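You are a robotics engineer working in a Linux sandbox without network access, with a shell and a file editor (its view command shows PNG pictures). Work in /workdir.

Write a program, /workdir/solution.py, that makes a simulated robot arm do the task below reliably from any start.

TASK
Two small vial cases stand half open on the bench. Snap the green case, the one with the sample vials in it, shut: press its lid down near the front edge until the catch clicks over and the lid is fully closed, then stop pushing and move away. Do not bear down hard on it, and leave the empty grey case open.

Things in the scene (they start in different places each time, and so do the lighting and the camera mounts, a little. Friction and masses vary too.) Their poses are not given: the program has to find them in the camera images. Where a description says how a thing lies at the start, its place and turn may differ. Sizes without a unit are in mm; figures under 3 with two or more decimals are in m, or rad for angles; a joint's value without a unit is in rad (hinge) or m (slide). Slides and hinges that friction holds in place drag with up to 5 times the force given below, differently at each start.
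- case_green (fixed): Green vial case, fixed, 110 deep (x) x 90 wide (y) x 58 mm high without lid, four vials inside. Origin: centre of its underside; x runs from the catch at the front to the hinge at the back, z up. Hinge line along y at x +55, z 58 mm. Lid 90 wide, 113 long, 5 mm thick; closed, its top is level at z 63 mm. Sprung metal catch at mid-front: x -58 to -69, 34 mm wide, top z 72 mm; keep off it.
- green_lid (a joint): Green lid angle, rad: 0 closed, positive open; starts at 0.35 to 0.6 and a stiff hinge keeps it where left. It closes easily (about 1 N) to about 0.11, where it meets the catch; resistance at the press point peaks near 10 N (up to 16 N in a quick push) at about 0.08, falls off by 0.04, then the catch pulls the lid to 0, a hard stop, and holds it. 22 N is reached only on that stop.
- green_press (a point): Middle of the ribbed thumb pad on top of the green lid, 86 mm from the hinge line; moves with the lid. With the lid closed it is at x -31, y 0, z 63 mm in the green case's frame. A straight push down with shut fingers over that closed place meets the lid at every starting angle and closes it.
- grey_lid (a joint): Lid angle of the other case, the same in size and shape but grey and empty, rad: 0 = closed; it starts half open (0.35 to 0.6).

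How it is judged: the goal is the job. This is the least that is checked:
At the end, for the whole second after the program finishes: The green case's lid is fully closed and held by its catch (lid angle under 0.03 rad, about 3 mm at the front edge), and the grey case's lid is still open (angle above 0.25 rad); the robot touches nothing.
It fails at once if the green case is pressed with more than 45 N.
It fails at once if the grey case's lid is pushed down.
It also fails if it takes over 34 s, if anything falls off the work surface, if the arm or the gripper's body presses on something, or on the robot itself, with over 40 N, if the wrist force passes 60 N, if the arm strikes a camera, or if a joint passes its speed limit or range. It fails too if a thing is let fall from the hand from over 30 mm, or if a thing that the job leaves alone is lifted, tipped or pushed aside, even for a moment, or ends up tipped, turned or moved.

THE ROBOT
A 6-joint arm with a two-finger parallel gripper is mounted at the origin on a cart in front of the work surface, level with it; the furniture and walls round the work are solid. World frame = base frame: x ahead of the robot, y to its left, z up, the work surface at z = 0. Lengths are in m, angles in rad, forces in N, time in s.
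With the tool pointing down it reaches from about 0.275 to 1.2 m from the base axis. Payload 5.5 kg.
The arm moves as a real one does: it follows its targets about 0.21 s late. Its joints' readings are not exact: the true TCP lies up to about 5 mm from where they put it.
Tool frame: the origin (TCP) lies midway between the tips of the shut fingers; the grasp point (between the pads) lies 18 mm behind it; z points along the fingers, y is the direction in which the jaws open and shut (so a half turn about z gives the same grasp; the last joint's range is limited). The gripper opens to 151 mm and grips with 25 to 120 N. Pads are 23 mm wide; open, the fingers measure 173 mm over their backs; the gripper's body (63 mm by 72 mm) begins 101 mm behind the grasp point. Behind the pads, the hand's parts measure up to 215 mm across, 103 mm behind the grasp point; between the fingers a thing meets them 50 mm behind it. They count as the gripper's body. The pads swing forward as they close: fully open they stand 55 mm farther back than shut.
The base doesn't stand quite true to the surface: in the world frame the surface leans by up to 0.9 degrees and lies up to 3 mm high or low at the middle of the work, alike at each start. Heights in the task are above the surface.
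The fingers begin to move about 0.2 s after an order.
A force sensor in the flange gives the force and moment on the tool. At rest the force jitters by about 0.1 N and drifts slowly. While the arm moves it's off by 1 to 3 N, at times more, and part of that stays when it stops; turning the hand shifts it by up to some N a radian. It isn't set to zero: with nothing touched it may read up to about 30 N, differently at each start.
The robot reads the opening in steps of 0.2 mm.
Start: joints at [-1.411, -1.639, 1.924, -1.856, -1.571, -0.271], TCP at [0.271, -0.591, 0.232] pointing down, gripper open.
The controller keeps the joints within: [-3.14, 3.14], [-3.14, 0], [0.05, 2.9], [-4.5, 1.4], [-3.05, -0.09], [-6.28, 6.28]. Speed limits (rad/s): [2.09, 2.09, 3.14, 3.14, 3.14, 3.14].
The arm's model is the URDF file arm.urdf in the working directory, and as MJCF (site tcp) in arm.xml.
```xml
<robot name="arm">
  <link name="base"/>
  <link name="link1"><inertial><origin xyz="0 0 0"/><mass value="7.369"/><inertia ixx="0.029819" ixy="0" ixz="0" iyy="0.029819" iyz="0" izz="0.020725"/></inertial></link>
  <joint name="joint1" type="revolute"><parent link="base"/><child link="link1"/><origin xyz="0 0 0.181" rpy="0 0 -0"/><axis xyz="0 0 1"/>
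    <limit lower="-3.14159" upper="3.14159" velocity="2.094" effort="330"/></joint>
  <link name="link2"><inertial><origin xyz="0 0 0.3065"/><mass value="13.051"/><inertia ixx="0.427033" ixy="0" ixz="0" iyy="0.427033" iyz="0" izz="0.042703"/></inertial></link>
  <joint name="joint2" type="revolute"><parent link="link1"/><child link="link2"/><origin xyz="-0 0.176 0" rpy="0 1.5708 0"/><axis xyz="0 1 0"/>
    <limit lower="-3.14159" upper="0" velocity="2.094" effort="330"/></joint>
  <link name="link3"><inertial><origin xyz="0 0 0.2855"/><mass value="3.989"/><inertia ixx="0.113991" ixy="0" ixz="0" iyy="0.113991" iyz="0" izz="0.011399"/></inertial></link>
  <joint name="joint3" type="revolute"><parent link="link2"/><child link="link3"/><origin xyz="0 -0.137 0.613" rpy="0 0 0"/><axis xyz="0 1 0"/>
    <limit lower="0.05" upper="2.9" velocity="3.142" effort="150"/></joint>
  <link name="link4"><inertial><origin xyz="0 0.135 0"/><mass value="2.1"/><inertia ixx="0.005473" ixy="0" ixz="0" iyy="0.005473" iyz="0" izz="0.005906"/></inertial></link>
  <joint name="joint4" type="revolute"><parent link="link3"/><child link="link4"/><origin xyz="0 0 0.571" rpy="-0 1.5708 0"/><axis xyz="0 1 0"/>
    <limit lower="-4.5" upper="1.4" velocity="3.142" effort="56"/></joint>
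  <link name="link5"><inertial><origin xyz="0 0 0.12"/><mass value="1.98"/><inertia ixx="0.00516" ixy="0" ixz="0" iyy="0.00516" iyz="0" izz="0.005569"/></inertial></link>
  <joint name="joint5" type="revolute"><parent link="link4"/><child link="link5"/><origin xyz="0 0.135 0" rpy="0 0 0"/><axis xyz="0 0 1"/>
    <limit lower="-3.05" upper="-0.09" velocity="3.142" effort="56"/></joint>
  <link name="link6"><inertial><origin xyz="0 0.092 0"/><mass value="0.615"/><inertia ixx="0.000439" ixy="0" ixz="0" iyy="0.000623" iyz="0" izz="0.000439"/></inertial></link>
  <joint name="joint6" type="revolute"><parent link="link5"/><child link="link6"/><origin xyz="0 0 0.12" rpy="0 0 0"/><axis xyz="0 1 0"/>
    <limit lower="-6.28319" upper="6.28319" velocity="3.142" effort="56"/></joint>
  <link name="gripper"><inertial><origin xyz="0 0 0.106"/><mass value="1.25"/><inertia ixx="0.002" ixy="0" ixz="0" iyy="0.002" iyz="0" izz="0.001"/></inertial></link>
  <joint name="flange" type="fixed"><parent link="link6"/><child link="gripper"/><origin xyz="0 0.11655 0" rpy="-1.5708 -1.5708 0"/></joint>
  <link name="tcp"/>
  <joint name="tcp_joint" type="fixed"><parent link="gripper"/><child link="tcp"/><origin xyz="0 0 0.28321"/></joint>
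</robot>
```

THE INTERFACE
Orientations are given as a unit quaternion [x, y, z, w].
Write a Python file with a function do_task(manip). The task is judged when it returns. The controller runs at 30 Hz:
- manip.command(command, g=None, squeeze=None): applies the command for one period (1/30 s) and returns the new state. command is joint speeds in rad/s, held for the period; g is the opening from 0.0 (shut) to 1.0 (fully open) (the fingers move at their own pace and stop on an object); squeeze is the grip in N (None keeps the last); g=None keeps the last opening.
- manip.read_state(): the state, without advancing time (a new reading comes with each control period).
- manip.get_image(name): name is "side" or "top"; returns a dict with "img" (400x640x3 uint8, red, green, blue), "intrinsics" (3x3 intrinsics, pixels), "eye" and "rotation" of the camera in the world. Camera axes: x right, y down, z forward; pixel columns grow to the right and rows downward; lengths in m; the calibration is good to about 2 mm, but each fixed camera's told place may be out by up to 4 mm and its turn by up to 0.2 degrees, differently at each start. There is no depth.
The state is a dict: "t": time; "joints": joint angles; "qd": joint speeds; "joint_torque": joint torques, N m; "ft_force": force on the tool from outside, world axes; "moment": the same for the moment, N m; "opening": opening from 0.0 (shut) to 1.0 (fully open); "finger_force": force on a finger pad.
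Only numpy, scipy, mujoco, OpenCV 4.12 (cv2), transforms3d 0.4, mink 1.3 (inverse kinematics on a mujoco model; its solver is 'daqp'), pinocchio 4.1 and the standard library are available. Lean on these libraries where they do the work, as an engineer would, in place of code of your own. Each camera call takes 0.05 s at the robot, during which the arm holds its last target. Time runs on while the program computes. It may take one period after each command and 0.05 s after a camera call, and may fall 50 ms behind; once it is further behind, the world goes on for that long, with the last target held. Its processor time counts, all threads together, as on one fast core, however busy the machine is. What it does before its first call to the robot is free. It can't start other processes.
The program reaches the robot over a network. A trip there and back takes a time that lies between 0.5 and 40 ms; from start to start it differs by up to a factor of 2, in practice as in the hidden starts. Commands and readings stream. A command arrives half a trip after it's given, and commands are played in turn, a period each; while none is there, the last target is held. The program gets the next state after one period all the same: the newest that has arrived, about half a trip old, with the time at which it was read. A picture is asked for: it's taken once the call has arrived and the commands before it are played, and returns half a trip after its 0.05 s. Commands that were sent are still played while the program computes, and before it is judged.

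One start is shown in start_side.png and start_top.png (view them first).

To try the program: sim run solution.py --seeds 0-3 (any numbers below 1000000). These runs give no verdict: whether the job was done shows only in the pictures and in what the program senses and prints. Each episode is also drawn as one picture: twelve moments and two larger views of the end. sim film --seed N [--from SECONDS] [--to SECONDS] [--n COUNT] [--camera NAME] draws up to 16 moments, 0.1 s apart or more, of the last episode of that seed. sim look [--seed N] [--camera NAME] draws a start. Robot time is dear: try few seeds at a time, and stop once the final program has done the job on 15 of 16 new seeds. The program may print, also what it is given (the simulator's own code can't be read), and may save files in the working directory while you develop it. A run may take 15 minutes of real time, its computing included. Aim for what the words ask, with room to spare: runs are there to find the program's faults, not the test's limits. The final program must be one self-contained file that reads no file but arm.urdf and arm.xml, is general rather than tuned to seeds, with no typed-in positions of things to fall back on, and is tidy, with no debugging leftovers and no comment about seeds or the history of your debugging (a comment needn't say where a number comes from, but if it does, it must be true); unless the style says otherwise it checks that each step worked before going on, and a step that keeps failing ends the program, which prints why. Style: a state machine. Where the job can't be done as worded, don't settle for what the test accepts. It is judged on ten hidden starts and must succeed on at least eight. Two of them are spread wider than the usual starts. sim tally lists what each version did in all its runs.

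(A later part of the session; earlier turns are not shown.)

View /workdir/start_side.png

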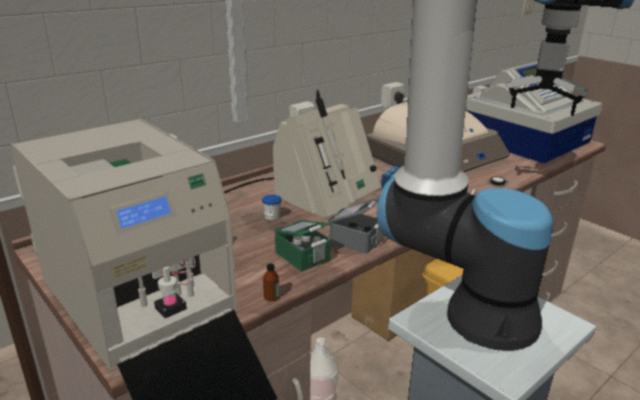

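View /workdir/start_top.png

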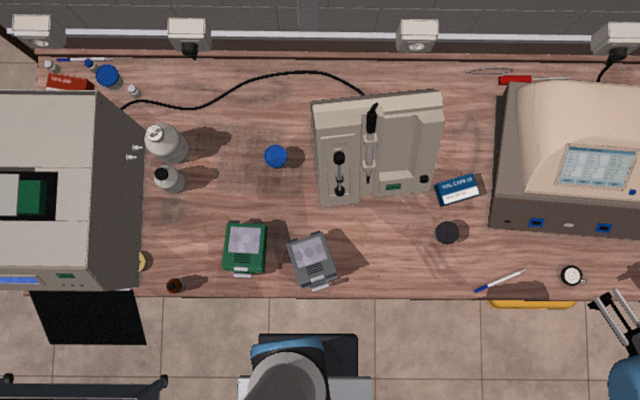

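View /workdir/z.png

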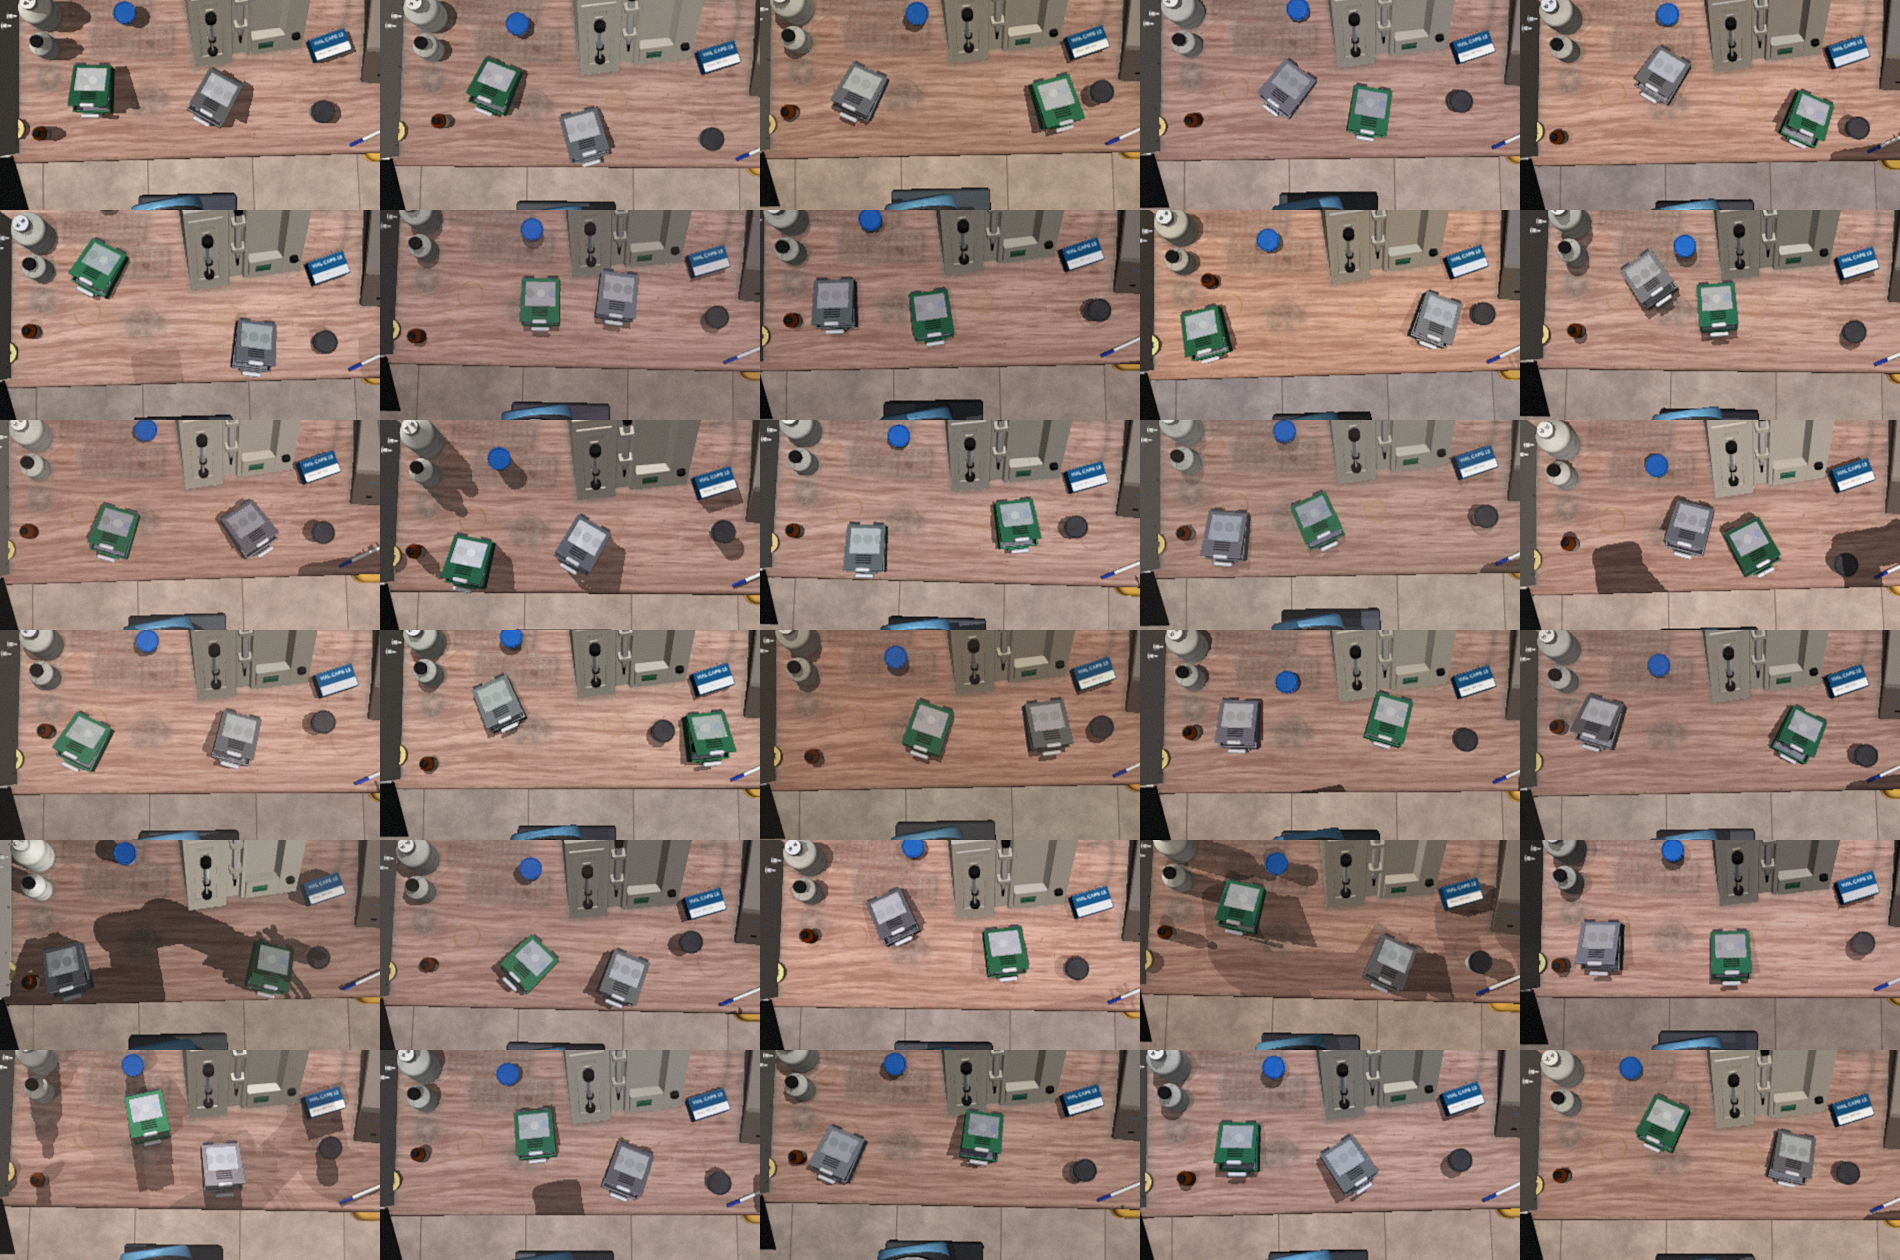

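```bash
cd /workdir; cat > dev1.py <<'E'
import cv2,glob,pickle,numpy as np
from scipy.spatial.transform import Rotation as R
from scipy.optimize import minimize
caps=[pickle.load(open(f,'rb')) for f in sorted(glob.glob('data/cap*'))]
def proj(c,P):
    p=(np.asarray(P)-c['eye'])@R.from_quat(c['rotation']).as_matrix()@np.asarray(c['intrinsics']).T
    return p[...,:2]/p[...,2:]
def back(c,uv,z):
    d=R.from_quat(c['rotation']).as_matrix()@np.linalg.solve(c['intrinsics'],[*uv,1]); return c['eye']+d*(z-c['eye'][2])/d[2]
def W(p,P): return R.from_euler('z',p[2]).apply(P)+[p[0],p[1],0]
def L(p,P): return W(p,R.from_euler('y',p[3]).apply(P)+[.055,0,.058])
box=lambda x,y,z:np.array([[a,b,c] for a in x for b in y for c in z])
rows=[];rows2=[]
for d in caps:
    c=d['top'];im=c['img'].astype(np.float32)
    g=(im[...,1]-im[...,0])/(im[...,1]+im[...,0]+10)
    m=((g>.15)&(im[...,1]>im[...,2])).astype(np.uint8); m[:,:140]=0
    n,lab,st,ce=cv2.connectedComponentsWithStats(m);k=1+st[1:,4].argmax()
    pts=np.argwhere(lab==k)[:,::-1];h=cv2.convexHull(pts);M=np.zeros((400,640),np.uint8);cv2.fillConvexPoly(M,h,255)
    def cost(p):
        I=np.zeros((400,640),np.uint8)
        for P in (W(p,box([-.055,.055],[-.045,.045],[0,.058])),L(p,box([-.113,0],[-.045,.045],[0,.005]))):
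            cv2.fillConvexPoly(I,cv2.convexHull((proj(c,P)*16).astype(np.int32)),255,cv2.LINE_AA,4)
        return ((I-M.astype(float))**2).sum()
    x=back(c,pts.mean(0),.07)
    best=min((minimize(cost,p0:=np.array([x[0],x[1],a,.47]),method='Nelder-Mead',options=dict(initial_simplex=np.vstack([p0,p0+np.diag([.01,.01,.2,.05])]),maxfev=200)) for a in(-.3,.3)),key=lambda r:r.fun)
    p=best.x;print(np.round(p,3))
    S,T=np.meshgrid(np.arange(20,-140,-.5),np.arange(70,-70,-.5),indexing='ij')
    uv=proj(c,L(p,np.stack([S.ravel(),T.ravel(),0*S.ravel()+5],1)/1e3)).reshape(*S.shape,2).astype(np.float32)
    rows.append(cv2.remap(c['img'],uv[...,0],uv[...,1],cv2.INTER_CUBIC))
    s=d['side'];u=proj(s,W(p,[[0,0,.06]]))[0].astype(int)
    z=cv2.resize(s['img'][u[1]-40:u[1]+40,u[0]-40:u[0]+40],(280,280),interpolation=cv2.INTER_CUBIC)
    for P in (W(p,box([-.055,.055],[-.045,.045],[0,.058])),L(p,box([-.113,0],[-.045,.045],[.005]))):
        for q in proj(s,P): cv2.circle(z,tuple(((q-u+40.5)*3.5).astype(int)),2,(255,0,0),-1)
    rows2.append(z)
cv2.imwrite('z.png',np.vstack([np.hstack(rows),np.hstack(rows2)])[...,::-1])
cv2.imwrite('z2.png',cv2.resize(np.vstack([caps[0]['top']['img'],caps[0]['side']['img']]),None,fx=2,fy=2)[...,::-1])
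E
python dev1.py
```

View /workdir/z.png

View /workdir/z2.png

```text
[ 0.51   0.214 -0.043  0.41 ]
[ 0.526  0.17  -0.37   0.497]
[ 0.457 -0.273  0.259  0.155]
[ 0.447 -0.109 -0.188  0.496]
[ 0.436 -0.253 -0.425  0.151]
[ 0.608  0.184 -0.519  0.248]
```

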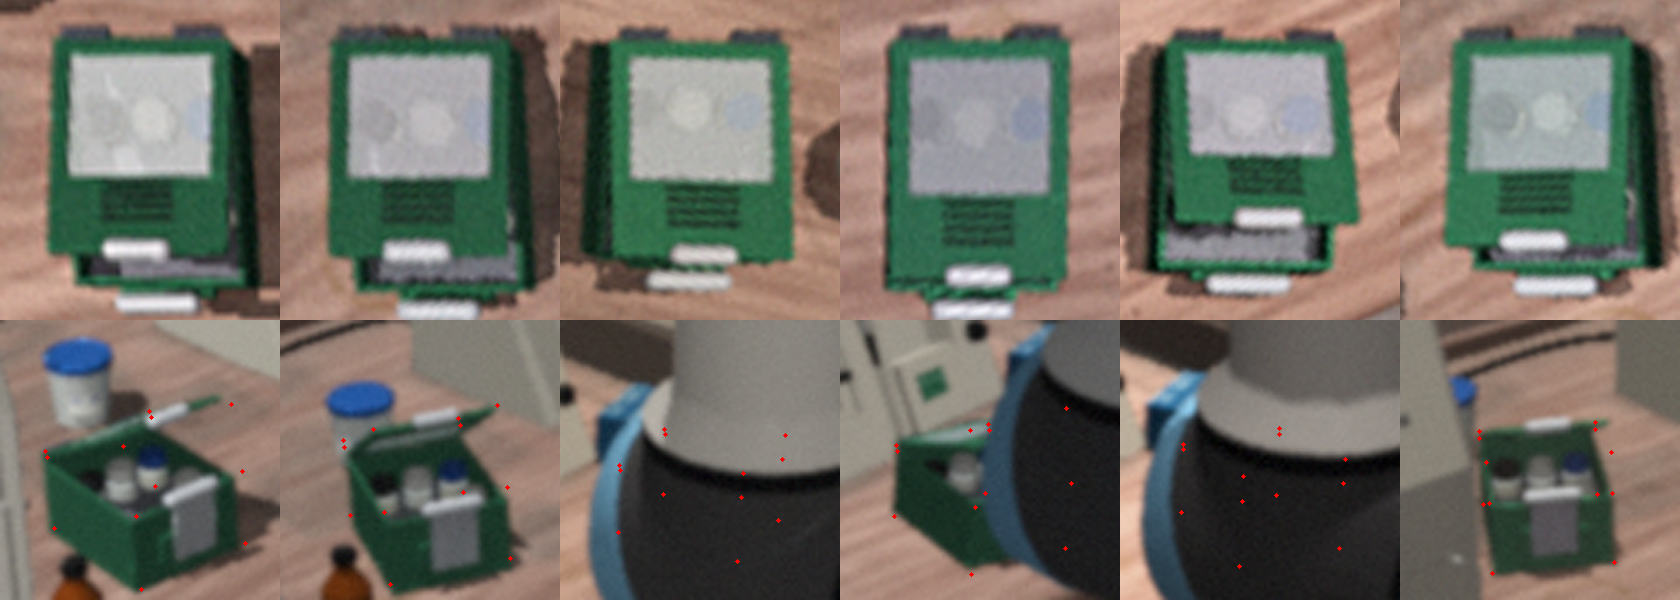

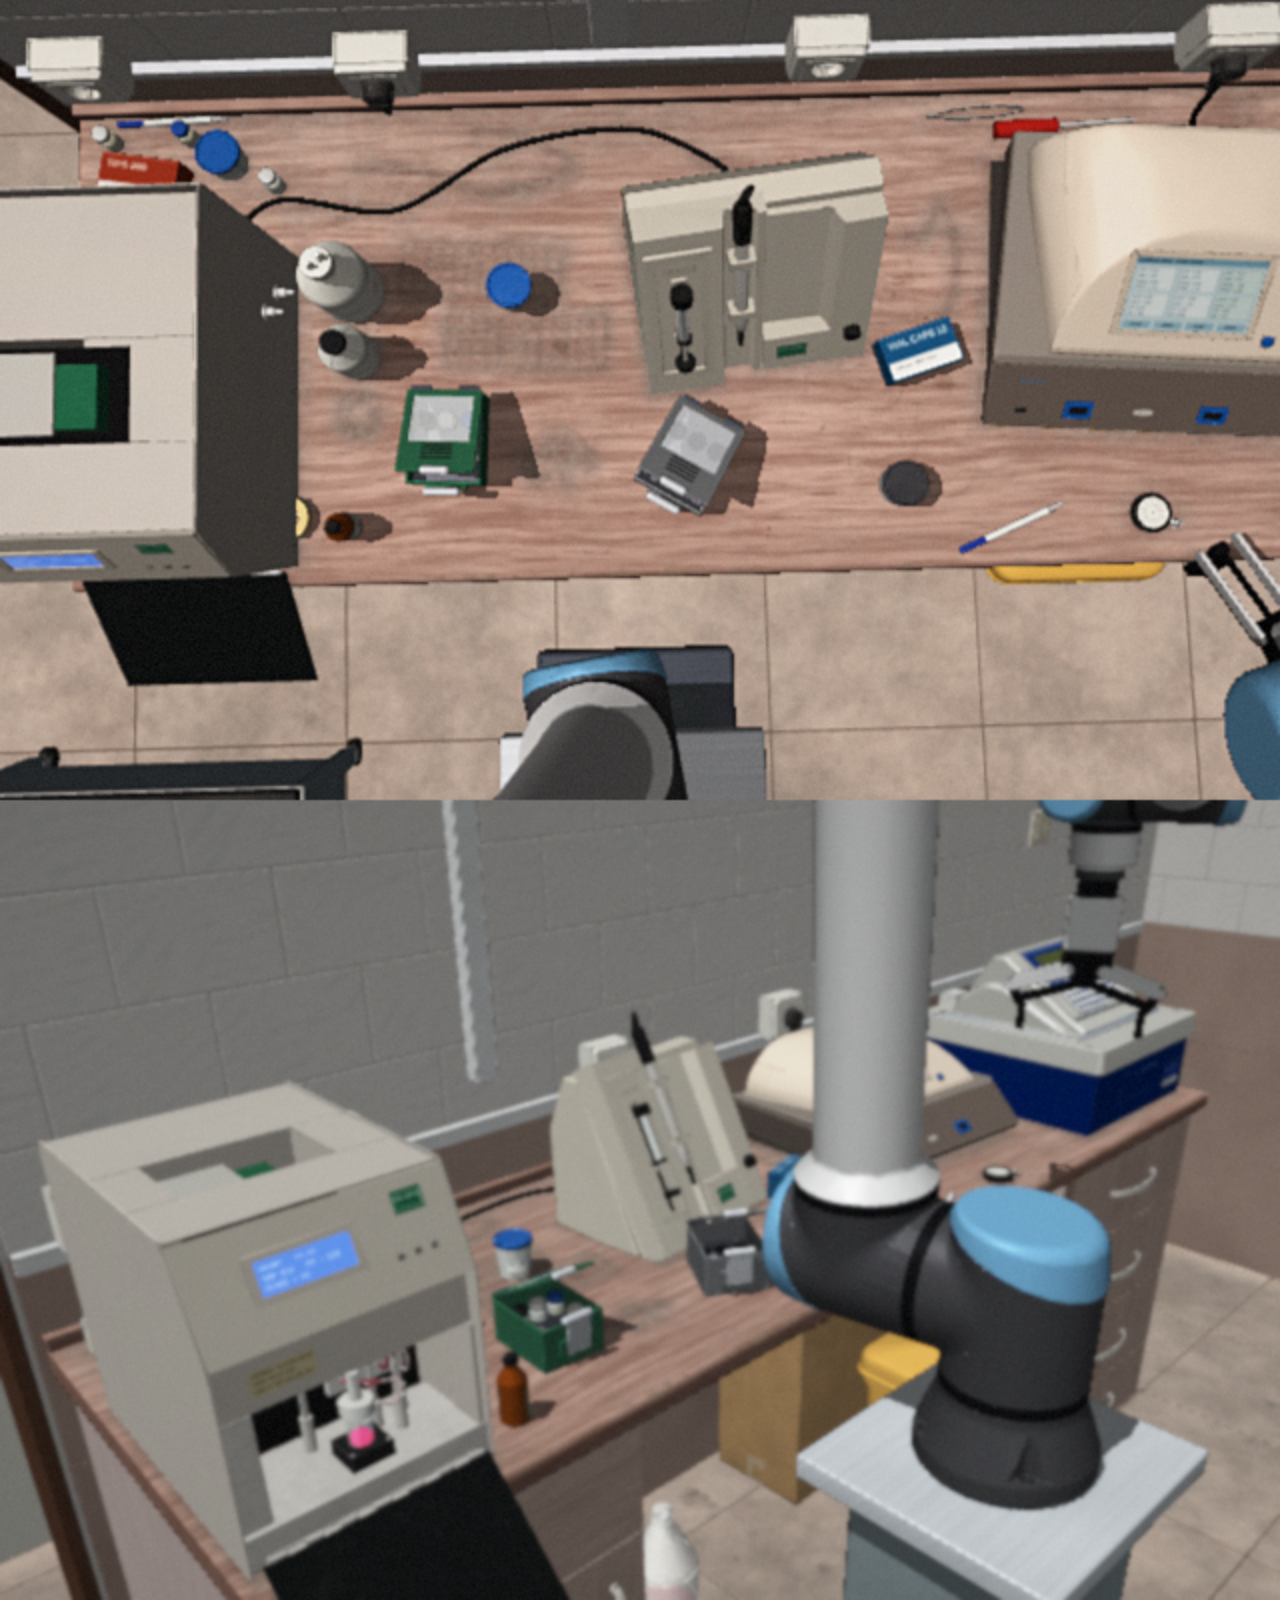

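```bash
cd /workdir; cat > vis.py <<'E'
import cv2
import numpy as np
from scipy.optimize import least_squares
from scipy.spatial.transform import Rotation

def box(xs, ys, zs):
    """Corners, in m, of a box whose limits are given in mm."""
    return np.array([[x, y, z] for x in xs for y in ys for z in zs]) / 1000.0


# The case. Lid parts are in the lid's frame: origin on the hinge line, axes as the case's when closed.
HINGE = np.array([0.055, 0.0, 0.058])
PAD = np.array([-0.086, 0.0, 0.005])
BODY = box((-55, 55), (-45, 45), (0, 58))
MOUTH = box((-52, 52), (-42, 42), (58,))
CATCH = box((-69, -58), (-17, 17), (66, 72))
LID = box((-113, 0), (-45, 45), (0, 5))
WINDOW = box((-70, -7), (-36, 36), (5,))
STRIKER = box((-114, -106), (-15, 15), (5,))


class Camera:
    """A picture together with its calibration."""

    def __init__(self, shot):
        self.image = shot["img"]
        self.intrinsics = np.asarray(shot["intrinsics"])
        self.eye = np.asarray(shot["eye"])
        self.axes = Rotation.from_quat(shot["rotation"]).as_matrix()

    def project(self, points):
        rays = (points - self.eye) @ self.axes @ self.intrinsics.T
        return rays[:, :2] / rays[:, 2:]

    def point_at_height(self, pixel, height):
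        ray = self.axes @ np.linalg.solve(self.intrinsics, [*pixel, 1.0])
        return self.eye + ray * (height - self.eye[2]) / ray[2]


class Case(NamedTuple):
    x: float
    y: float
    yaw: float
    lid: float

    def body_to_world(self, points):
        return Rotation.from_rotvec([0, 0, self.yaw]).apply(points) + [self.x, self.y, 0.0]

    def lid_to_world(self, points):
        return self.body_to_world(Rotation.from_rotvec([0, self.lid, 0]).apply(points) + HINGE)


def greenness(image):
    """1 where a pixel has the case's colour and 0 where it has not, in light or in shadow."""
    red, green, blue = cv2.GaussianBlur(image.astype(np.float32), (0, 0), 0.6).transpose(2, 0, 1)
    excess = (green - np.maximum(red, blue)) / (green + 10.0)
    return np.clip(excess / 0.25, 0.0, 1.0)


def coverage(corners, pixels):
    """How far each pixel lies within the convex outline of the corners: 0 to 1, soft at the edge."""
    outline = cv2.convexHull(corners.astype(np.float32), returnPoints=False)[:, 0]
    start = corners[outline]
    edges = np.roll(start, -1, axis=0) - start
    inward = np.c_[-edges[:, 1], edges[:, 0]] / (np.linalg.norm(edges, axis=1, keepdims=True) + 1e-9)
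    depth = (inward @ pixels.T - (inward * start).sum(axis=1, keepdims=True)).min(axis=0)
    return expit(depth / 0.45)


def render(case, camera, pixels):
    """The greenness that the case would give the pixels, seen from above."""
    layers = [(case.body_to_world(BODY), 1.0), (case.body_to_world(MOUTH), 0.2),
              (case.body_to_world(CATCH), 0.0), (case.lid_to_world(LID), 1.0),
              (case.lid_to_world(WINDOW), 0.0), (case.lid_to_world(STRIKER), 0.0)]
    picture = np.zeros(len(pixels))
    for corners, value in layers:
        picture += coverage(camera.project(corners), pixels) * (value - picture)
    return picture


def fit_case(camera, green, centre):
    """Fits the case to the green around a pixel. Returns it and its mismatch (0 perfect, 1 unrelated)."""
    reach = 42
    u, v = np.round(centre).astype(int)
    rows, cols = np.mgrid[max(v - reach, 0):min(v + reach, green.shape[0]),
                          max(u - reach, 0):min(u + reach, green.shape[1])].reshape(2, -1)
    pixels, seen = np.c_[cols, rows].astype(float), green[rows, cols]

    def residual(pose):
        return render(Case(*pose), camera, pixels) - seen

    x, y, _ = camera.point_at_height(centre, 0.07)
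    guesses = [(x, y, yaw, 0.45) for yaw in np.linspace(-np.pi, np.pi, 24, endpoint=False)]
    guesses.sort(key=lambda pose: np.sum(residual(pose) ** 2))
    limits = ([-np.inf, -np.inf, -np.inf, -0.05], [np.inf, np.inf, np.inf, 0.8])
    fits = [least_squares(residual, guess, bounds=limits, x_scale=[0.002, 0.002, 0.04, 0.06],
                          ftol=1e-3, max_nfev=20) for guess in guesses[:3]]
    best = min(fits, key=lambda fit: fit.cost)
    return Case(*best.x), 2 * best.cost / (np.sum(seen ** 2) + np.sum((best.fun + seen) ** 2))


def candidates(camera):
    green = greenness(camera.image)
    mask = cv2.morphologyEx((green > 0.5).astype(np.uint8), cv2.MORPH_CLOSE, np.ones((5, 5), np.uint8))
    outlines, _ = cv2.findContours(mask, cv2.RETR_EXTERNAL, cv2.CHAIN_APPROX_SIMPLE)
    hulls = [cv2.convexHull(outline) for outline in outlines]
    return [fit_case(camera, green, cv2.minAreaRect(hull)[0]) for hull in hulls if 900 < cv2.contourArea(hull) < 5000]
E
sed -i '1i from typing import NamedTuple\nfrom scipy.special import expit' vis.py
cat > dev2.py <<'E'
import glob,pickle,time,vis
from vis import *
caps=[pickle.load(open(f,'rb')) for f in sorted(glob.glob('data/cap*'))]
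shots=[d['top'] for d in caps]+[dict(caps[1]['top'],img=cv2.imread(f'pics/look_{i}.png')[...,::-1].copy()) for i in range(4,28)]
T=[];G=[]
for s in shots:
    c=Camera(s);t=time.process_time();r=sorted(candidates(c),key=lambda a:a[1]);t=time.process_time()-t
    print([(np.round(a,3).tolist(),round(b,3)) for a,b in r],round(t,2));p=r[0][0]
    S,Y=np.meshgrid(np.arange(20,-140,-1.),np.arange(70,-70,-1.),indexing='ij')
    uv=c.project(p.lid_to_world(np.stack([S.ravel(),Y.ravel(),0*S.ravel()+5],1)/1e3)).reshape(*S.shape,2).astype(np.float32)
    T.append(cv2.remap(c.image,uv[...,0],uv[...,1],cv2.INTER_CUBIC));G.append(cv2.remap(greenness(c.image),uv[...,0],uv[...,1],cv2.INTER_LINEAR))
m=cv2.resize(np.mean(T,0).astype(np.uint8),None,fx=4,fy=4,interpolation=cv2.INTER_CUBIC)
g=cv2.cvtColor(cv2.resize((np.mean(G,0)*255).astype(np.uint8),None,fx=4,fy=4),cv2.COLOR_GRAY2RGB)
for i in (m,g):
    for B in (LID,WINDOW,STRIKER): cv2.rectangle(i,*[tuple(int(k) for k in ((70.5-q[1]*1e3)*4,(20.5-q[0]*1e3)*4)) for q in (B.min(0),B.max(0))],(255,0,0),1)
    cv2.circle(i,(282,426),3,(255,0,0),-1)
top=np.vstack([np.hstack(T[r*10:r*10+10]) for r in range(3)])
cv2.imwrite('z.png',np.vstack([top,np.hstack([m,g,np.zeros((640,280,3),np.uint8)])])[...,::-1])
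E
OMP_NUM_THREADS=1 python dev2.py
```

View /workdir/z.png

```text
[([0.511, 0.213, -0.043, 0.499], np.float64(0.055)), ([0.568, 0.638, 1.359, 0.54], np.float64(0.457))] 0.48
[([0.526, 0.17, -0.364, 0.58], np.float64(0.058)), ([0.568, 0.635, 1.259, 0.57], np.float64(0.462))] 0.47
[([0.455, -0.273, 0.245, 0.274], np.float64(0.028)), ([0.56, 0.64, 1.271, 0.561], np.float64(0.466))] 0.44
[([0.447, -0.11, -0.183, 0.314], np.float64(0.047)), ([0.562, 0.631, 1.261, 0.58], np.float64(0.468))] 0.49
[([0.435, -0.249, -0.439, 0.579], np.float64(0.066)), ([0.568, 0.632, 1.226, 0.567], np.float64(0.467))] 0.46
[([0.606, 0.183, -0.505, 0.476], np.float64(0.049)), ([0.56, 0.636, 1.275, 0.568], np.float64(0.467))] 0.44
[([0.513, 0.062, -0.003, 0.361], np.float64(0.105)), ([0.599, 0.646, 1.217, 0.578], np.float64(0.47))] 0.48
[([0.482, 0.036, 0.148, 0.432], np.float64(0.058)), ([0.571, 0.694, 1.402, 0.398], np.float64(0.415))] 0.4
[([0.44, 0.282, 0.264, 0.456], np.float64(0.072)), ([0.553, 0.65, 1.276, 0.578], np.float64(0.468))] 0.41
[([0.501, -0.023, 0.082, 0.485], np.float64(0.086)), ([0.587, 0.62, 1.221, 0.574], np.float64(0.465))] 0.43
[([0.465, 0.169, -0.261, 0.609], np.float64(0.117)), ([0.56, 0.659, 1.278, 0.6], np.float64(0.476))] 0.49
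[([0.398, 0.226, -0.205, 0.477], np.float64(0.062)), ([0.561, 0.646, 1.273, 0.571], np.float64(0.462))] 0.43
[([0.485, -0.161, 0.099, 0.586], np.float64(0.094)), ([0.591, 0.644, 1.228, 0.564], np.float64(0.471))] 0.49
[([0.492, 0.022, 0.429, 0.585], np.float64(0.071)), ([0.576, 0.642, 1.248, 0.613], np.float64(0.468))] 0.46
[([0.433, -0.106, 0.473, 0.468], np.float64(0.063)), ([0.541, 0.652, 1.372, 0.536], np.float64(0.456))] 0.41
[([0.467, 0.241, -0.449, 0.587], np.float64(0.082))] 0.2
[([0.48, -0.327, 0.098, 0.544], np.float64(0.08))] 0.19
[([0.499, 0.045, -0.324, 0.238], np.float64(0.045)), ([0.573, 0.655, 1.264, 0.586], np.float64(0.452))] 0.49
[([0.521, -0.143, -0.281, 0.309], np.float64(0.119)), ([0.57, 0.623, 1.248, 0.584], np.float64(0.465))] 0.55
[([0.485, -0.214, -0.493, 0.578], np.float64(0.13))] 0.26
[([0.43, -0.193, -0.231, 0.456], np.float64(0.214)), ([0.558, 0.659, 1.266, 0.561], np.float64(0.467))] 0.52
[([0.438, 0.09, -0.77, 0.497], np.float64(0.071))] 0.16
[([0.467, -0.135, 0.122, 0.419], np.float64(0.089))] 0.18
[([0.573, 0.202, -0.198, 0.432], np.float64(0.073)), ([0.6, 0.66, 1.22, 0.551], np.float64(0.469))] 0.43
[([0.459, -0.054, 0.026, 0.545], np.float64(0.082)), ([0.584, 0.636, 1.238, 0.58], np.float64(0.467))] 0.5
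[([0.573, 0.092, 0.215, 0.382], np.float64(0.07))] 0.17
[([0.532, 0.074, 0.109, 0.385], np.float64(0.094)), ([0.565, 0.648, 1.268, 0.577], np.float64(0.467))] 0.51
[([0.528, -0.08, -0.148, 0.576], np.float64(0.12)), ([0.6, 0.653, 1.221, 0.56], np.float64(0.474))] 0.47
[([0.502, 0.206, -0.003, 0.545], np.float64(0.074)), ([0.562, 0.68, 1.351, 0.503], np.float64(0.448))] 0.5
[([0.557, 0.104, -0.407, 0.38], np.float64(0.064)), ([0.554, 0.639, 1.267, 0.567], np.float64(0.462))] 0.46
```

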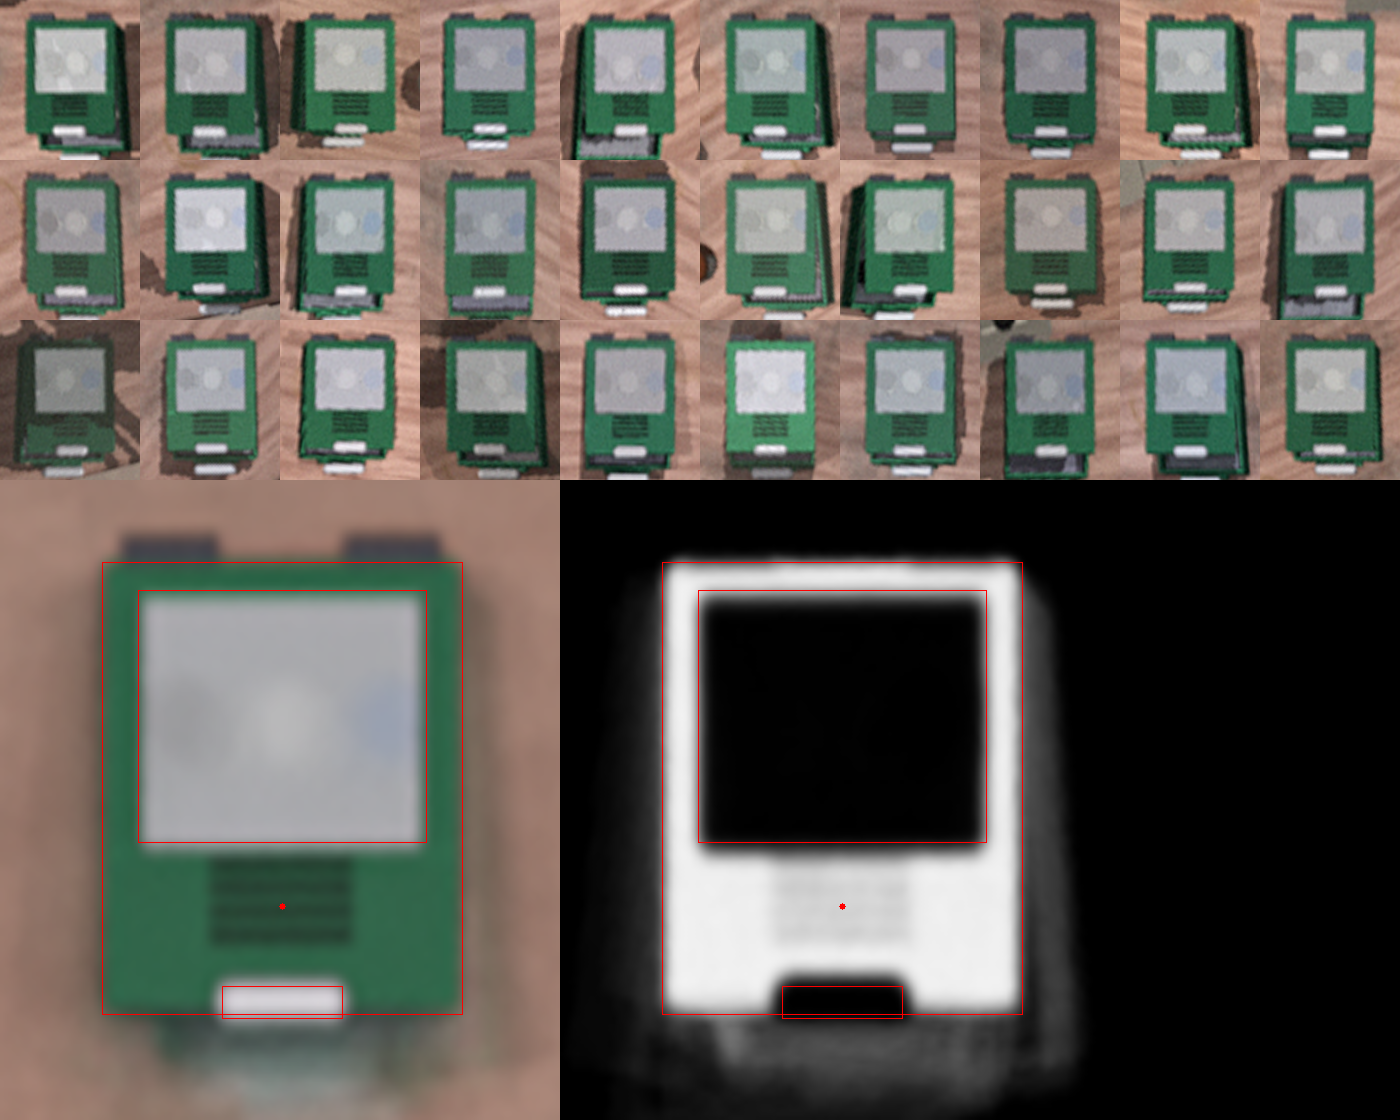

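```bash
cd /workdir; cat > solution.py <<'E'
"""Snaps the green vial case shut.

The case is found by fitting its shape to the green in the top camera's picture. The shut
fingers then fold its lid down and press it slowly through the catch, guided by the wrist force.

LOCATE -> APPROACH -> FOLD -> SNAP -> SEAT -> WITHDRAW -> INSPECT -> DONE
A step that fails leads to RECOVER, which backs off and starts again, or ends in FAILED.
"""
from enum import Enum, auto
from typing import NamedTuple

import cv2
import mink
import mujoco
import numpy as np
from scipy.optimize import least_squares
from scipy.spatial.transform import Rotation, Slerp
from scipy.special import expit


def box(xs, ys, zs):
    """Corners, in m, of a box whose limits are given in mm."""
    return np.array([[x, y, z] for x in xs for y in ys for z in zs]) / 1000.0


# The case's shape. The lid's parts are in a frame on the hinge line that turns with the lid.
BODY = box((-55, 55), (-45, 45), (0, 58))
MOUTH = box((-52, 52), (-42, 42), (58,))
CATCH = box((-69, -58), (-17, 17), (66, 72))
HINGE = np.array([0.055, 0.0, 0.058])
LID = box((-113, 0), (-45, 45), (0, 5))
WINDOW = box((-73, -9), (-36, 36), (5,))
STRIKER = box((-114, -104), (-16, 16), (5,))
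THUMB_PAD = np.array([-0.086, 0.0, 0.005])

# Vision.
MIN_GREEN = 0.1             # least share of green in a pixel of the case
BLOB_AREA = (900, 5000)     # px, what the case may cover in the top picture
FIT_RADIUS = 42             # px
MAX_MISMATCH = 0.3
MAX_SEEN_CLOSED_LID = 0.3   # rad; the view from above tells small lid angles apart only roughly

# Motion. Heights are the fingertips', above the closed lid unless they say otherwise.
PERIOD = 1 / 30
MAX_JOINT_SPEED = 1.4       # rad/s
TRAVEL_Z = 0.25             # above the bench
SWING_RADIUS = 0.42         # the hand swings round the base here, in front of the instruments
PARK_BEARING = -1.1         # rad; the arm is out of the top camera's view of the cases
HOVER_HEIGHT = 0.09
SNAP_HEIGHT = 0.026
DEPTH_LIMIT = -0.02
HEIGHT_TOLERANCE = 0.014
TRAVEL_SPEED = 0.35         # m/s, mean
LIFT_SPEED = 0.12
FOLD_SPEED = 0.035
PRESS_SPEED = 0.006
TURN_SPEED = 0.7            # rad/s, mean

# Forces, N.
COLLISION_FORCE = 20.0
FOLD_FORCE = 12.0
CATCH_FORCE = 5.0           # the catch resists with more than this
CLICK_DROP = 4.0            # and the force falls by more than this when it clicks over
SEAT_FORCE = 5.0
STOP_FORCE = 23.0           # reached only on the hard stop

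MAX_FAILURES = 3
LAST_RETRY_TIME = 18.0      # s; a later try would not end in time


class StepFailed(Exception):
    """A step did not have the effect that it should have."""


class Camera:
    """A picture together with its calibration."""

    def __init__(self, shot):
        self.image = shot["img"]
        self.intrinsics = np.asarray(shot["intrinsics"])
        self.eye = np.asarray(shot["eye"])
        self.axes = Rotation.from_quat(shot["rotation"]).as_matrix()

    def project(self, points):
        rays = (points - self.eye) @ self.axes @ self.intrinsics.T
        return rays[:, :2] / rays[:, 2:]

    def point_at_height(self, pixel, height):
        ray = self.axes @ np.linalg.solve(self.intrinsics, [*pixel, 1.0])
        return self.eye + ray * (height - self.eye[2]) / ray[2]


class Case(NamedTuple):
    """Where a case stands and how far its lid is open."""

    x: float
    y: float
    yaw: float
    lid: float

    def body_to_world(self, points):
        return Rotation.from_rotvec([0, 0, self.yaw]).apply(points) + [self.x, self.y, 0.0]

    def lid_to_world(self, points):
        return self.body_to_world(Rotation.from_rotvec([0, self.lid, 0]).apply(points) + HINGE)


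def greenness(image):
    """Each pixel's excess of green as a share of its brightness, which shadows change little."""
    red, green, blue = cv2.GaussianBlur(image.astype(np.float32), (0, 0), 0.6).transpose(2, 0, 1)
    return (green - np.maximum(red, (red + blue) / 2)) / (green + 10.0)


def coverage(corners, pixels):
    """1 for pixels inside the convex outline of the corners, 0 outside, with a soft edge."""
    outline = corners[cv2.convexHull(corners.astype(np.float32), returnPoints=False)[:, 0]]
    edges = np.roll(outline, -1, axis=0) - outline
    inward = np.c_[-edges[:, 1], edges[:, 0]] / np.linalg.norm(edges, axis=1, keepdims=True)
    depth = inward @ pixels.T - np.sum(inward * outline, axis=1, keepdims=True)
    return expit(depth.min(axis=0) / 0.45)


def render(case, camera, pixels):
    """How green, from 0 to 1, the case would make the pixels of a picture taken from above."""
    layers = [(case.body_to_world(BODY), 1.0), (case.body_to_world(MOUTH), 0.2),
              (case.body_to_world(CATCH), 0.0), (case.lid_to_world(LID), 1.0),
              (case.lid_to_world(WINDOW), 0.0), (case.lid_to_world(STRIKER), 0.0)]
    picture = np.zeros(len(pixels))
    for corners, value in layers:
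        picture += coverage(camera.project(corners), pixels) * (value - picture)
    return picture


def fit_case(camera, green, centre):
    """Fits a case to the green round a pixel. Returns its mismatch, from 0 to 1, and the case."""
    rows, cols = np.indices(green.shape)
    near = np.hypot(cols - centre[0], rows - centre[1]) < FIT_RADIUS
    pixels, patch = np.c_[cols[near], rows[near]].astype(float), green[near]
    seen = np.clip(patch / (0.7 * np.median(patch[patch > MIN_GREEN])), 0.0, 1.0)

    def residual(pose):
        return render(Case(*pose), camera, pixels) - seen

    x, y, _ = camera.point_at_height(centre, HINGE[2])
    guesses = [(x, y, yaw, 0.45) for yaw in np.linspace(-np.pi, np.pi, 24, endpoint=False)]
    guesses.sort(key=lambda pose: np.sum(residual(pose) ** 2))
    limits = ([-np.inf, -np.inf, -np.inf, 0.0], [np.inf, np.inf, np.inf, 0.8])
    fits = [least_squares(residual, guess, bounds=limits, x_scale=[0.002, 0.002, 0.04, 0.06],
                          ftol=1e-3, max_nfev=20) for guess in guesses[:3]]
    best = min(fits, key=lambda fit: fit.cost)
    return 2 * best.cost / np.sum(seen ** 2 + (seen + best.fun) ** 2), Case(*best.x)


def find_green_case(camera):
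    """The green patch that is most like the case."""
    green = greenness(camera.image)
    mask = (green > MIN_GREEN).astype(np.uint8)
    mask = cv2.morphologyEx(mask, cv2.MORPH_CLOSE, np.ones((5, 5), np.uint8))
    outlines, _ = cv2.findContours(mask, cv2.RETR_EXTERNAL, cv2.CHAIN_APPROX_SIMPLE)
    fits = [fit_case(camera, green, cv2.minAreaRect(hull)[0]) for hull in map(cv2.convexHull, outlines)
            if BLOB_AREA[0] < cv2.contourArea(hull) < BLOB_AREA[1]]
    mismatch, case = min(fits, default=(1.0, None))
    if mismatch > MAX_MISMATCH:
        raise StepFailed(f"nothing in view looks like the green case (best mismatch {mismatch:.2f})")
    return case


def to_polar(point):
    return np.array([np.hypot(point[0], point[1]), np.arctan2(point[1], point[0]), point[2]])


def from_polar(radius, bearing, z):
    return np.array([radius * np.cos(bearing), radius * np.sin(bearing), z])


def pointing_down(yaw):
    """The tool's turn with the fingers down and the jaws' direction across the heading yaw."""
    return Rotation.from_euler("yz", [np.pi, yaw])


class Arm:
    """Moves the tool with the fingers shut and keeps track of the force on it."""

    def __init__(self, manip):
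        self.manip = manip
        model = mujoco.MjModel.from_xml_path("arm.xml")
        self.target = mink.Configuration(model)
        self.measured = mink.Configuration(model)
        self.task = mink.FrameTask("tcp", "site", position_cost=1.0, orientation_cost=0.5)
        speeds = {model.joint(i).name: MAX_JOINT_SPEED for i in range(model.njnt)}
        self.limits = [mink.ConfigurationLimit(model), mink.VelocityLimit(model, speeds)]
        self.state = manip.read_state()
        self.target.update(self.state["joints"])
        pose = self.target.get_transform_frame_to_world("tcp", "site")
        self.goal = pose.translation()
        self.turn = Rotation.from_matrix(pose.rotation().as_matrix())
        self.force_zero = np.asarray(self.state["ft_force"])

    @property
    def position(self):
        self.measured.update(self.state["joints"])
        return self.measured.get_transform_frame_to_world("tcp", "site").translation()

    @property
    def force(self):
        return self.state["ft_force"] - self.force_zero

    def step(self, goal):
        """Spends one period steering the tool to the goal."""
        self.goal = np.array(goal)
        turn = mink.SO3.from_matrix(self.turn.as_matrix())
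        self.task.set_target(mink.SE3.from_rotation_and_translation(turn, self.goal))
        speeds = mink.solve_ik(self.target, [self.task], PERIOD, "daqp", damping=1e-6, limits=self.limits)
        self.target.integrate_inplace(speeds, PERIOD)
        self.state = self.manip.command(speeds, g=0.0)

    def hold(self, seconds):
        for _ in range(round(seconds / PERIOD)):
            self.step(self.goal)

    def zero_force(self):
        readings = []
        for _ in range(6):
            self.step(self.goal)
            readings.append(self.state["ft_force"])
        self.force_zero = np.mean(readings, axis=0)

    def follow(self, path, length, speed, turn=None, force_limit=COLLISION_FORCE):
        """Moves smoothly along path(0..1), and fails if the force passes the limit."""
        turn = self.turn if turn is None else turn
        turns = Slerp([0, 1], Rotation.concatenate([self.turn, turn]))
        seconds = max(length / speed, (turn * self.turn.inv()).magnitude() / TURN_SPEED, 0.3)
        for progress in (1 - np.cos(np.linspace(0, np.pi, round(seconds / PERIOD) + 1)[1:])) / 2:
            self.turn = turns(progress)
            self.step(path(progress))
            if np.linalg.norm(self.force) > force_limit:
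                raise StepFailed(f"the hand met something at {self.position.round(3)}")

    def move(self, goal, speed, force_limit=COLLISION_FORCE):
        """Moves in a straight line."""
        start, way = self.goal, goal - self.goal
        self.follow(lambda s: start + s * way, np.linalg.norm(way), speed, force_limit=force_limit)

    def rise(self):
        """Lifts straight up to the travel height, whatever force the fingers start under."""
        self.move(np.array([*self.goal[:2], TRAVEL_Z]), LIFT_SPEED, force_limit=np.inf)

    def swing(self, goal, turn=None):
        """Moves round the base, drawing in to the swing radius on the way."""
        start, end = to_polar(self.goal), to_polar(goal)

        def path(s):
            radius, bearing, z = start + s * (end - start)
            drawn_in = np.sin(np.pi / 2 * min(s / 0.35, (1 - s) / 0.35, 1.0)) ** 2
            return from_polar(radius + drawn_in * (SWING_RADIUS - radius), bearing, z)

        points = np.array([path(s) for s in np.linspace(0, 1, 30)])
        self.follow(path, np.linalg.norm(np.diff(points, axis=0), axis=1).sum(), TRAVEL_SPEED, turn)

    def settle(self):
        """Waits for the arm to catch up with its goal."""
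        for _ in range(round(1.5 / PERIOD)):
            self.step(self.goal)
            if np.linalg.norm(self.position - self.goal) < 0.002 and np.abs(self.state["qd"]).max() < 0.01:
                return
        raise StepFailed("the arm did not reach its goal")


class State(Enum):
    LOCATE = auto()
    APPROACH = auto()
    FOLD = auto()
    SNAP = auto()
    SEAT = auto()
    WITHDRAW = auto()
    INSPECT = auto()
    RECOVER = auto()
    DONE = auto()
    FAILED = auto()


class CaseCloser:
    """The state machine: each state's method does its step and returns the next state."""

    def __init__(self, manip):
        self.manip = manip
        self.arm = Arm(manip)
        self.case = None
        self.press_point = None
        self.failures = []

    def run(self):
        steps = {State.LOCATE: self.locate, State.APPROACH: self.approach, State.FOLD: self.fold,
                 State.SNAP: self.snap, State.SEAT: self.seat, State.WITHDRAW: self.withdraw,
                 State.INSPECT: self.inspect, State.RECOVER: self.recover}
        state = State.LOCATE
        while state in steps:
            try:
                state = steps[state]()
            except StepFailed as reason:
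                self.failures.append(f"{state.name}: {reason}")
                state = State.FAILED if state is State.RECOVER else State.RECOVER
        if state is State.DONE:
            print("Done: the green case is shut.")
        else:
            print("Gave up. " + "; ".join(self.failures))

    def locate(self):
        self.case = find_green_case(Camera(self.manip.get_image("top")))
        self.press_point = self.case._replace(lid=0.0).lid_to_world(THUMB_PAD)
        return State.APPROACH

    def approach(self):
        """Brings the shut fingers over the thumb pad of the open lid."""
        x, y, _ = self.case.lid_to_world(THUMB_PAD)
        self.arm.swing(np.array([x, y, TRAVEL_Z]), pointing_down(self.case.yaw))
        self.arm.move(np.array([x, y, self.press_point[2] + HOVER_HEIGHT]), LIFT_SPEED)
        self.arm.settle()
        if self.arm.state["opening"] > 0.05:
            raise StepFailed("the fingers did not shut")
        self.arm.zero_force()
        return State.FOLD

    def fold(self):
        """Pushes the lid down to a little short of the catch."""
        self.arm.move(self.press_point + [0, 0, SNAP_HEIGHT], FOLD_SPEED, force_limit=FOLD_FORCE)
        return State.SNAP

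    def snap(self):
        """Presses until the force has risen and fallen again, as the catch clicks over."""
        peak = 0.0
        while peak < CATCH_FORCE or self.arm.force[2] > peak - CLICK_DROP:
            peak = max(peak, self.press())
            if peak > STOP_FORCE:
                return State.SEAT
        return State.SEAT

    def seat(self):
        """Follows the lid down until it is felt to rest on its stop."""
        lowest = force = self.arm.force[2]
        while force < min(lowest + SEAT_FORCE, STOP_FORCE):
            force = self.press()
            lowest = min(lowest, force)
        height = self.arm.position[2] - self.press_point[2]
        if abs(height) > HEIGHT_TOLERANCE:
            raise StepFailed(f"the fingers stopped {height * 1000:.0f} mm above the closed lid's height")
        return State.WITHDRAW

    def withdraw(self):
        self.park()
        return State.INSPECT

    def inspect(self):
        lid = find_green_case(Camera(self.manip.get_image("top"))).lid
        if lid > MAX_SEEN_CLOSED_LID:
            raise StepFailed(f"the lid is still {lid:.2f} rad open")
        return State.DONE

    def recover(self):
        self.park()
        if len(self.failures) >= MAX_FAILURES or self.arm.state["t"] > LAST_RETRY_TIME:
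            return State.FAILED
        return State.LOCATE

    def press(self):
        """Presses on for one period and returns the lid's resistance."""
        if self.arm.position[2] < self.press_point[2] + DEPTH_LIMIT:
            raise StepFailed("the fingers felt no lid where it should be")
        self.arm.step(self.arm.goal - [0, 0, PRESS_SPEED * PERIOD])
        return self.arm.force[2]

    def park(self):
        """Lifts the hand off the case and swings it out of the camera's way."""
        self.arm.rise()
        self.arm.swing(from_polar(SWING_RADIUS, PARK_BEARING, TRAVEL_Z))
        self.arm.settle()


def do_task(manip):
    CaseCloser(manip).run()
E
cat > dev3.py <<'E'
import glob,pickle,time
from solution import *
import solution as S
caps=[pickle.load(open(f,'rb')) for f in sorted(glob.glob('data/cap*'))]
shots=[d['top'] for d in caps]+[dict(caps[1]['top'],img=cv2.imread(f'pics/look_{i}.png')[...,::-1].copy()) for i in range(4,28)]
f=S.fit_case
def g(*a):
    r=f(*a);print(round(r[0],3),np.round(r[1],3),end=' | ');return r
S.fit_case=g
for s in shots: find_green_case(Camera(s));print()
# obstacle positions by triangulation
t,s=Camera(caps[0]['top']),Camera(caps[0]['side'])
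def tri(a,b):
    A=0;B=0
    for c,p in((t,a),(s,b)):
        d=c.point_at_height(np.array(p)/2,0)-c.eye;d/=np.linalg.norm(d);M=np.eye(3)-np.outer(d,d);A=A+M;B=B+M@c.eye
    return np.linalg.solve(A,B).round(3)
print('pipette',tri((750,188),(634,215)),'knob',tri((682,295),(641,310)),'foot',tri((650,392),(655,460)),'analyser',tri((195,535),(435,355)),'bottle',tri((332,527),(510,558)))
# dry run of the arm's path
class Fake:
    def __init__(s): s.q=np.array([-1.411,-1.639,1.924,-1.856,-1.571,-0.271]);s.t=0;s.v=[]
    def read_state(s): return dict(joints=s.q.copy(),ft_force=np.zeros(3),qd=np.zeros(6),opening=0,t=s.t)
    def command(s,v,g): s.q+=v/30;s.t+=1/30;s.v.append(v);return s.read_state()
for c in [(0.36,0,0,.5),(.62,.3,-.9,.5),(.4,-.35,.9,.5),(.38,.33,.9,.5)]:
    m=Fake();k=CaseCloser(m);k.case=Case(*c);k.press_point=k.case._replace(lid=0).lid_to_world(THUMB_PAD);t0=time.process_time()
    k.approach();print(m.t,m.q.round(2),np.abs(m.v).max(0).round(2),np.abs(np.diff(m.v,axis=0)*30).max(0).round(1),(time.process_time()-t0)/len(m.v))
E
OMP_NUM_THREADS=1 python dev3.py
```

```text
0.595 [0.283 0.424 1.798 0.57 ] | 0.503 [0.301 0.523 1.405 0.605] | 0.041 [ 0.511  0.214 -0.043  0.489] | 0.48 [0.57  0.643 1.242 0.541] | 
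0.045 [ 0.526  0.169 -0.366  0.568] | 0.476 [0.569 0.641 1.241 0.533] | 
0.494 [0.292 0.552 1.729 0.61 ] | 0.467 [0.289 0.456 1.767 0.389] | 0.027 [ 0.456 -0.273  0.248  0.271] | 0.472 [0.561 0.65  1.244 0.501] | 
0.036 [ 0.447 -0.11  -0.184  0.336] | 0.476 [0.561 0.638 1.331 0.516] | 
0.055 [ 0.436 -0.25  -0.436  0.577] | 0.489 [0.567 0.633 1.229 0.57 ] | 
0.475 [0.559 0.644 1.243 0.523] | 0.048 [ 0.607  0.182 -0.506  0.469] | 
0.046 [ 0.514  0.062 -0.003  0.347] | 0.486 [0.601 0.651 1.219 0.531] | 
0.56 [0.294 0.565 1.655 0.609] | 0.035 [0.482 0.036 0.149 0.413] | 0.441 [0.573 0.694 1.388 0.427] | 
0.432 [ 0.284  0.506 -3.185  0.487] | 0.062 [0.441 0.282 0.264 0.458] | 0.48 [0.553 0.655 1.33  0.524] | 
0.064 [ 0.502 -0.023  0.077  0.459] | 0.479 [0.588 0.625 1.218 0.554] | 
0.087 [ 0.466  0.169 -0.265  0.596] | 0.489 [0.56  0.668 1.255 0.543] | 
0.589 [0.294 0.54  1.799 0.592] | 0.657 [0.285 0.432 1.833 0.605] | 0.03 [ 0.398  0.226 -0.204  0.481] | 0.481 [0.561 0.652 1.248 0.54 ] | 
0.081 [ 0.485 -0.161  0.101  0.575] | 0.486 [0.592 0.65  1.23  0.538] | 
0.051 [0.492 0.022 0.43  0.575] | 0.485 [0.576 0.648 1.25  0.559] | 
0.042 [ 0.434 -0.105  0.473  0.476] | 0.472 [0.543 0.657 1.436 0.49 ] | 
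0.058 [ 0.467  0.241 -0.45   0.574] | 0.478 [0.574 0.654 1.252 0.561] | 
0.49 [0.31  0.485 1.481 0.58 ] | 0.08 [ 0.481 -0.327  0.102  0.536] | 0.482 [0.581 0.634 1.235 0.553] | 
0.029 [ 0.5    0.044 -0.324  0.251] | 0.47 [0.574 0.659 1.264 0.567] | 
0.492 [0.31  0.527 1.664 0.605] | 0.079 [ 0.522 -0.143 -0.284  0.341] | 0.48 [0.572 0.629 1.246 0.553] | 
0.086 [ 0.485 -0.214 -0.486  0.559] | 
0.073 [ 0.431 -0.193 -0.211  0.406] | 0.492 [0.559 0.66  1.262 0.559] | 
0.055 [ 0.439  0.089 -0.761  0.518] | 
0.077 [ 0.468 -0.134  0.104  0.479] | 0.488 [0.561 0.635 1.245 0.553] | 
0.57 [0.317 0.477 1.571 0.447] | 0.058 [ 0.574  0.202 -0.195  0.432] | 0.482 [0.602 0.667 1.227 0.521] | 
0.543 [0.314 0.487 1.6   0.572] | 0.048 [ 0.46  -0.054  0.029  0.526] | 0.483 [0.585 0.642 1.232 0.543] | 
0.05 [0.574 0.092 0.215 0.372] | 0.482 [0.594 0.661 1.237 0.565] | 
0.044 [0.532 0.075 0.107 0.363] | 0.485 [0.566 0.653 1.249 0.547] | 
0.523 [0.328 0.508 1.343 0.608] | 0.08 [ 0.529 -0.08  -0.146  0.565] | 0.489 [0.601 0.658 1.22  0.536] | 
0.039 [ 0.503  0.206 -0.004  0.528] | 0.423 [0.564 0.694 1.407 0.328] | 
0.542 [0.282 0.443 1.749 0.386] | 0.476 [0.286 0.543 1.551 0.581] | 0.486 [0.555 0.64  1.26  0.559] | 0.049 [ 0.558  0.104 -0.405  0.38 ] | 
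pipette [ 0.728 -0.132  0.311] knob [ 0.646 -0.067  0.201] foot [ 0.571 -0.028  0.003] analyser [0.405 0.405 0.332] bottle [0.41  0.342 0.075]
3.899999999999996 [-0.53 -2.25  2.44 -1.75 -1.57  2.61] [0.73 0.78 0.51 0.36 0.19 1.4 ] [14.2  4.7  1.6  3.   4.3 18.7] 0.00015697103418803516
5.166666666666658 [ 0.22 -1.53  1.97 -2.01 -1.57  4.26] [0.75 0.7  0.46 0.35 0.31 1.4 ] [13.9  4.2  4.1  1.6  8.6 28.8] 0.00013286454193548028
2.6000000000000005 [-1.09 -1.8   2.21 -1.98 -1.57  1.16] [0.62 1.4  0.96 0.64 0.19 1.4 ] [13.1 18.9 10.8  7.8  5.6 22. ] 0.0001498935128205303
3.7999999999999963 [ 0.34 -1.9   2.27 -1.94 -1.57  2.58] [0.96 0.85 0.55 0.39 0.24 1.4 ] [10.9  4.   2.1  2.   4.3 16.3] 0.0001370930526315798
```

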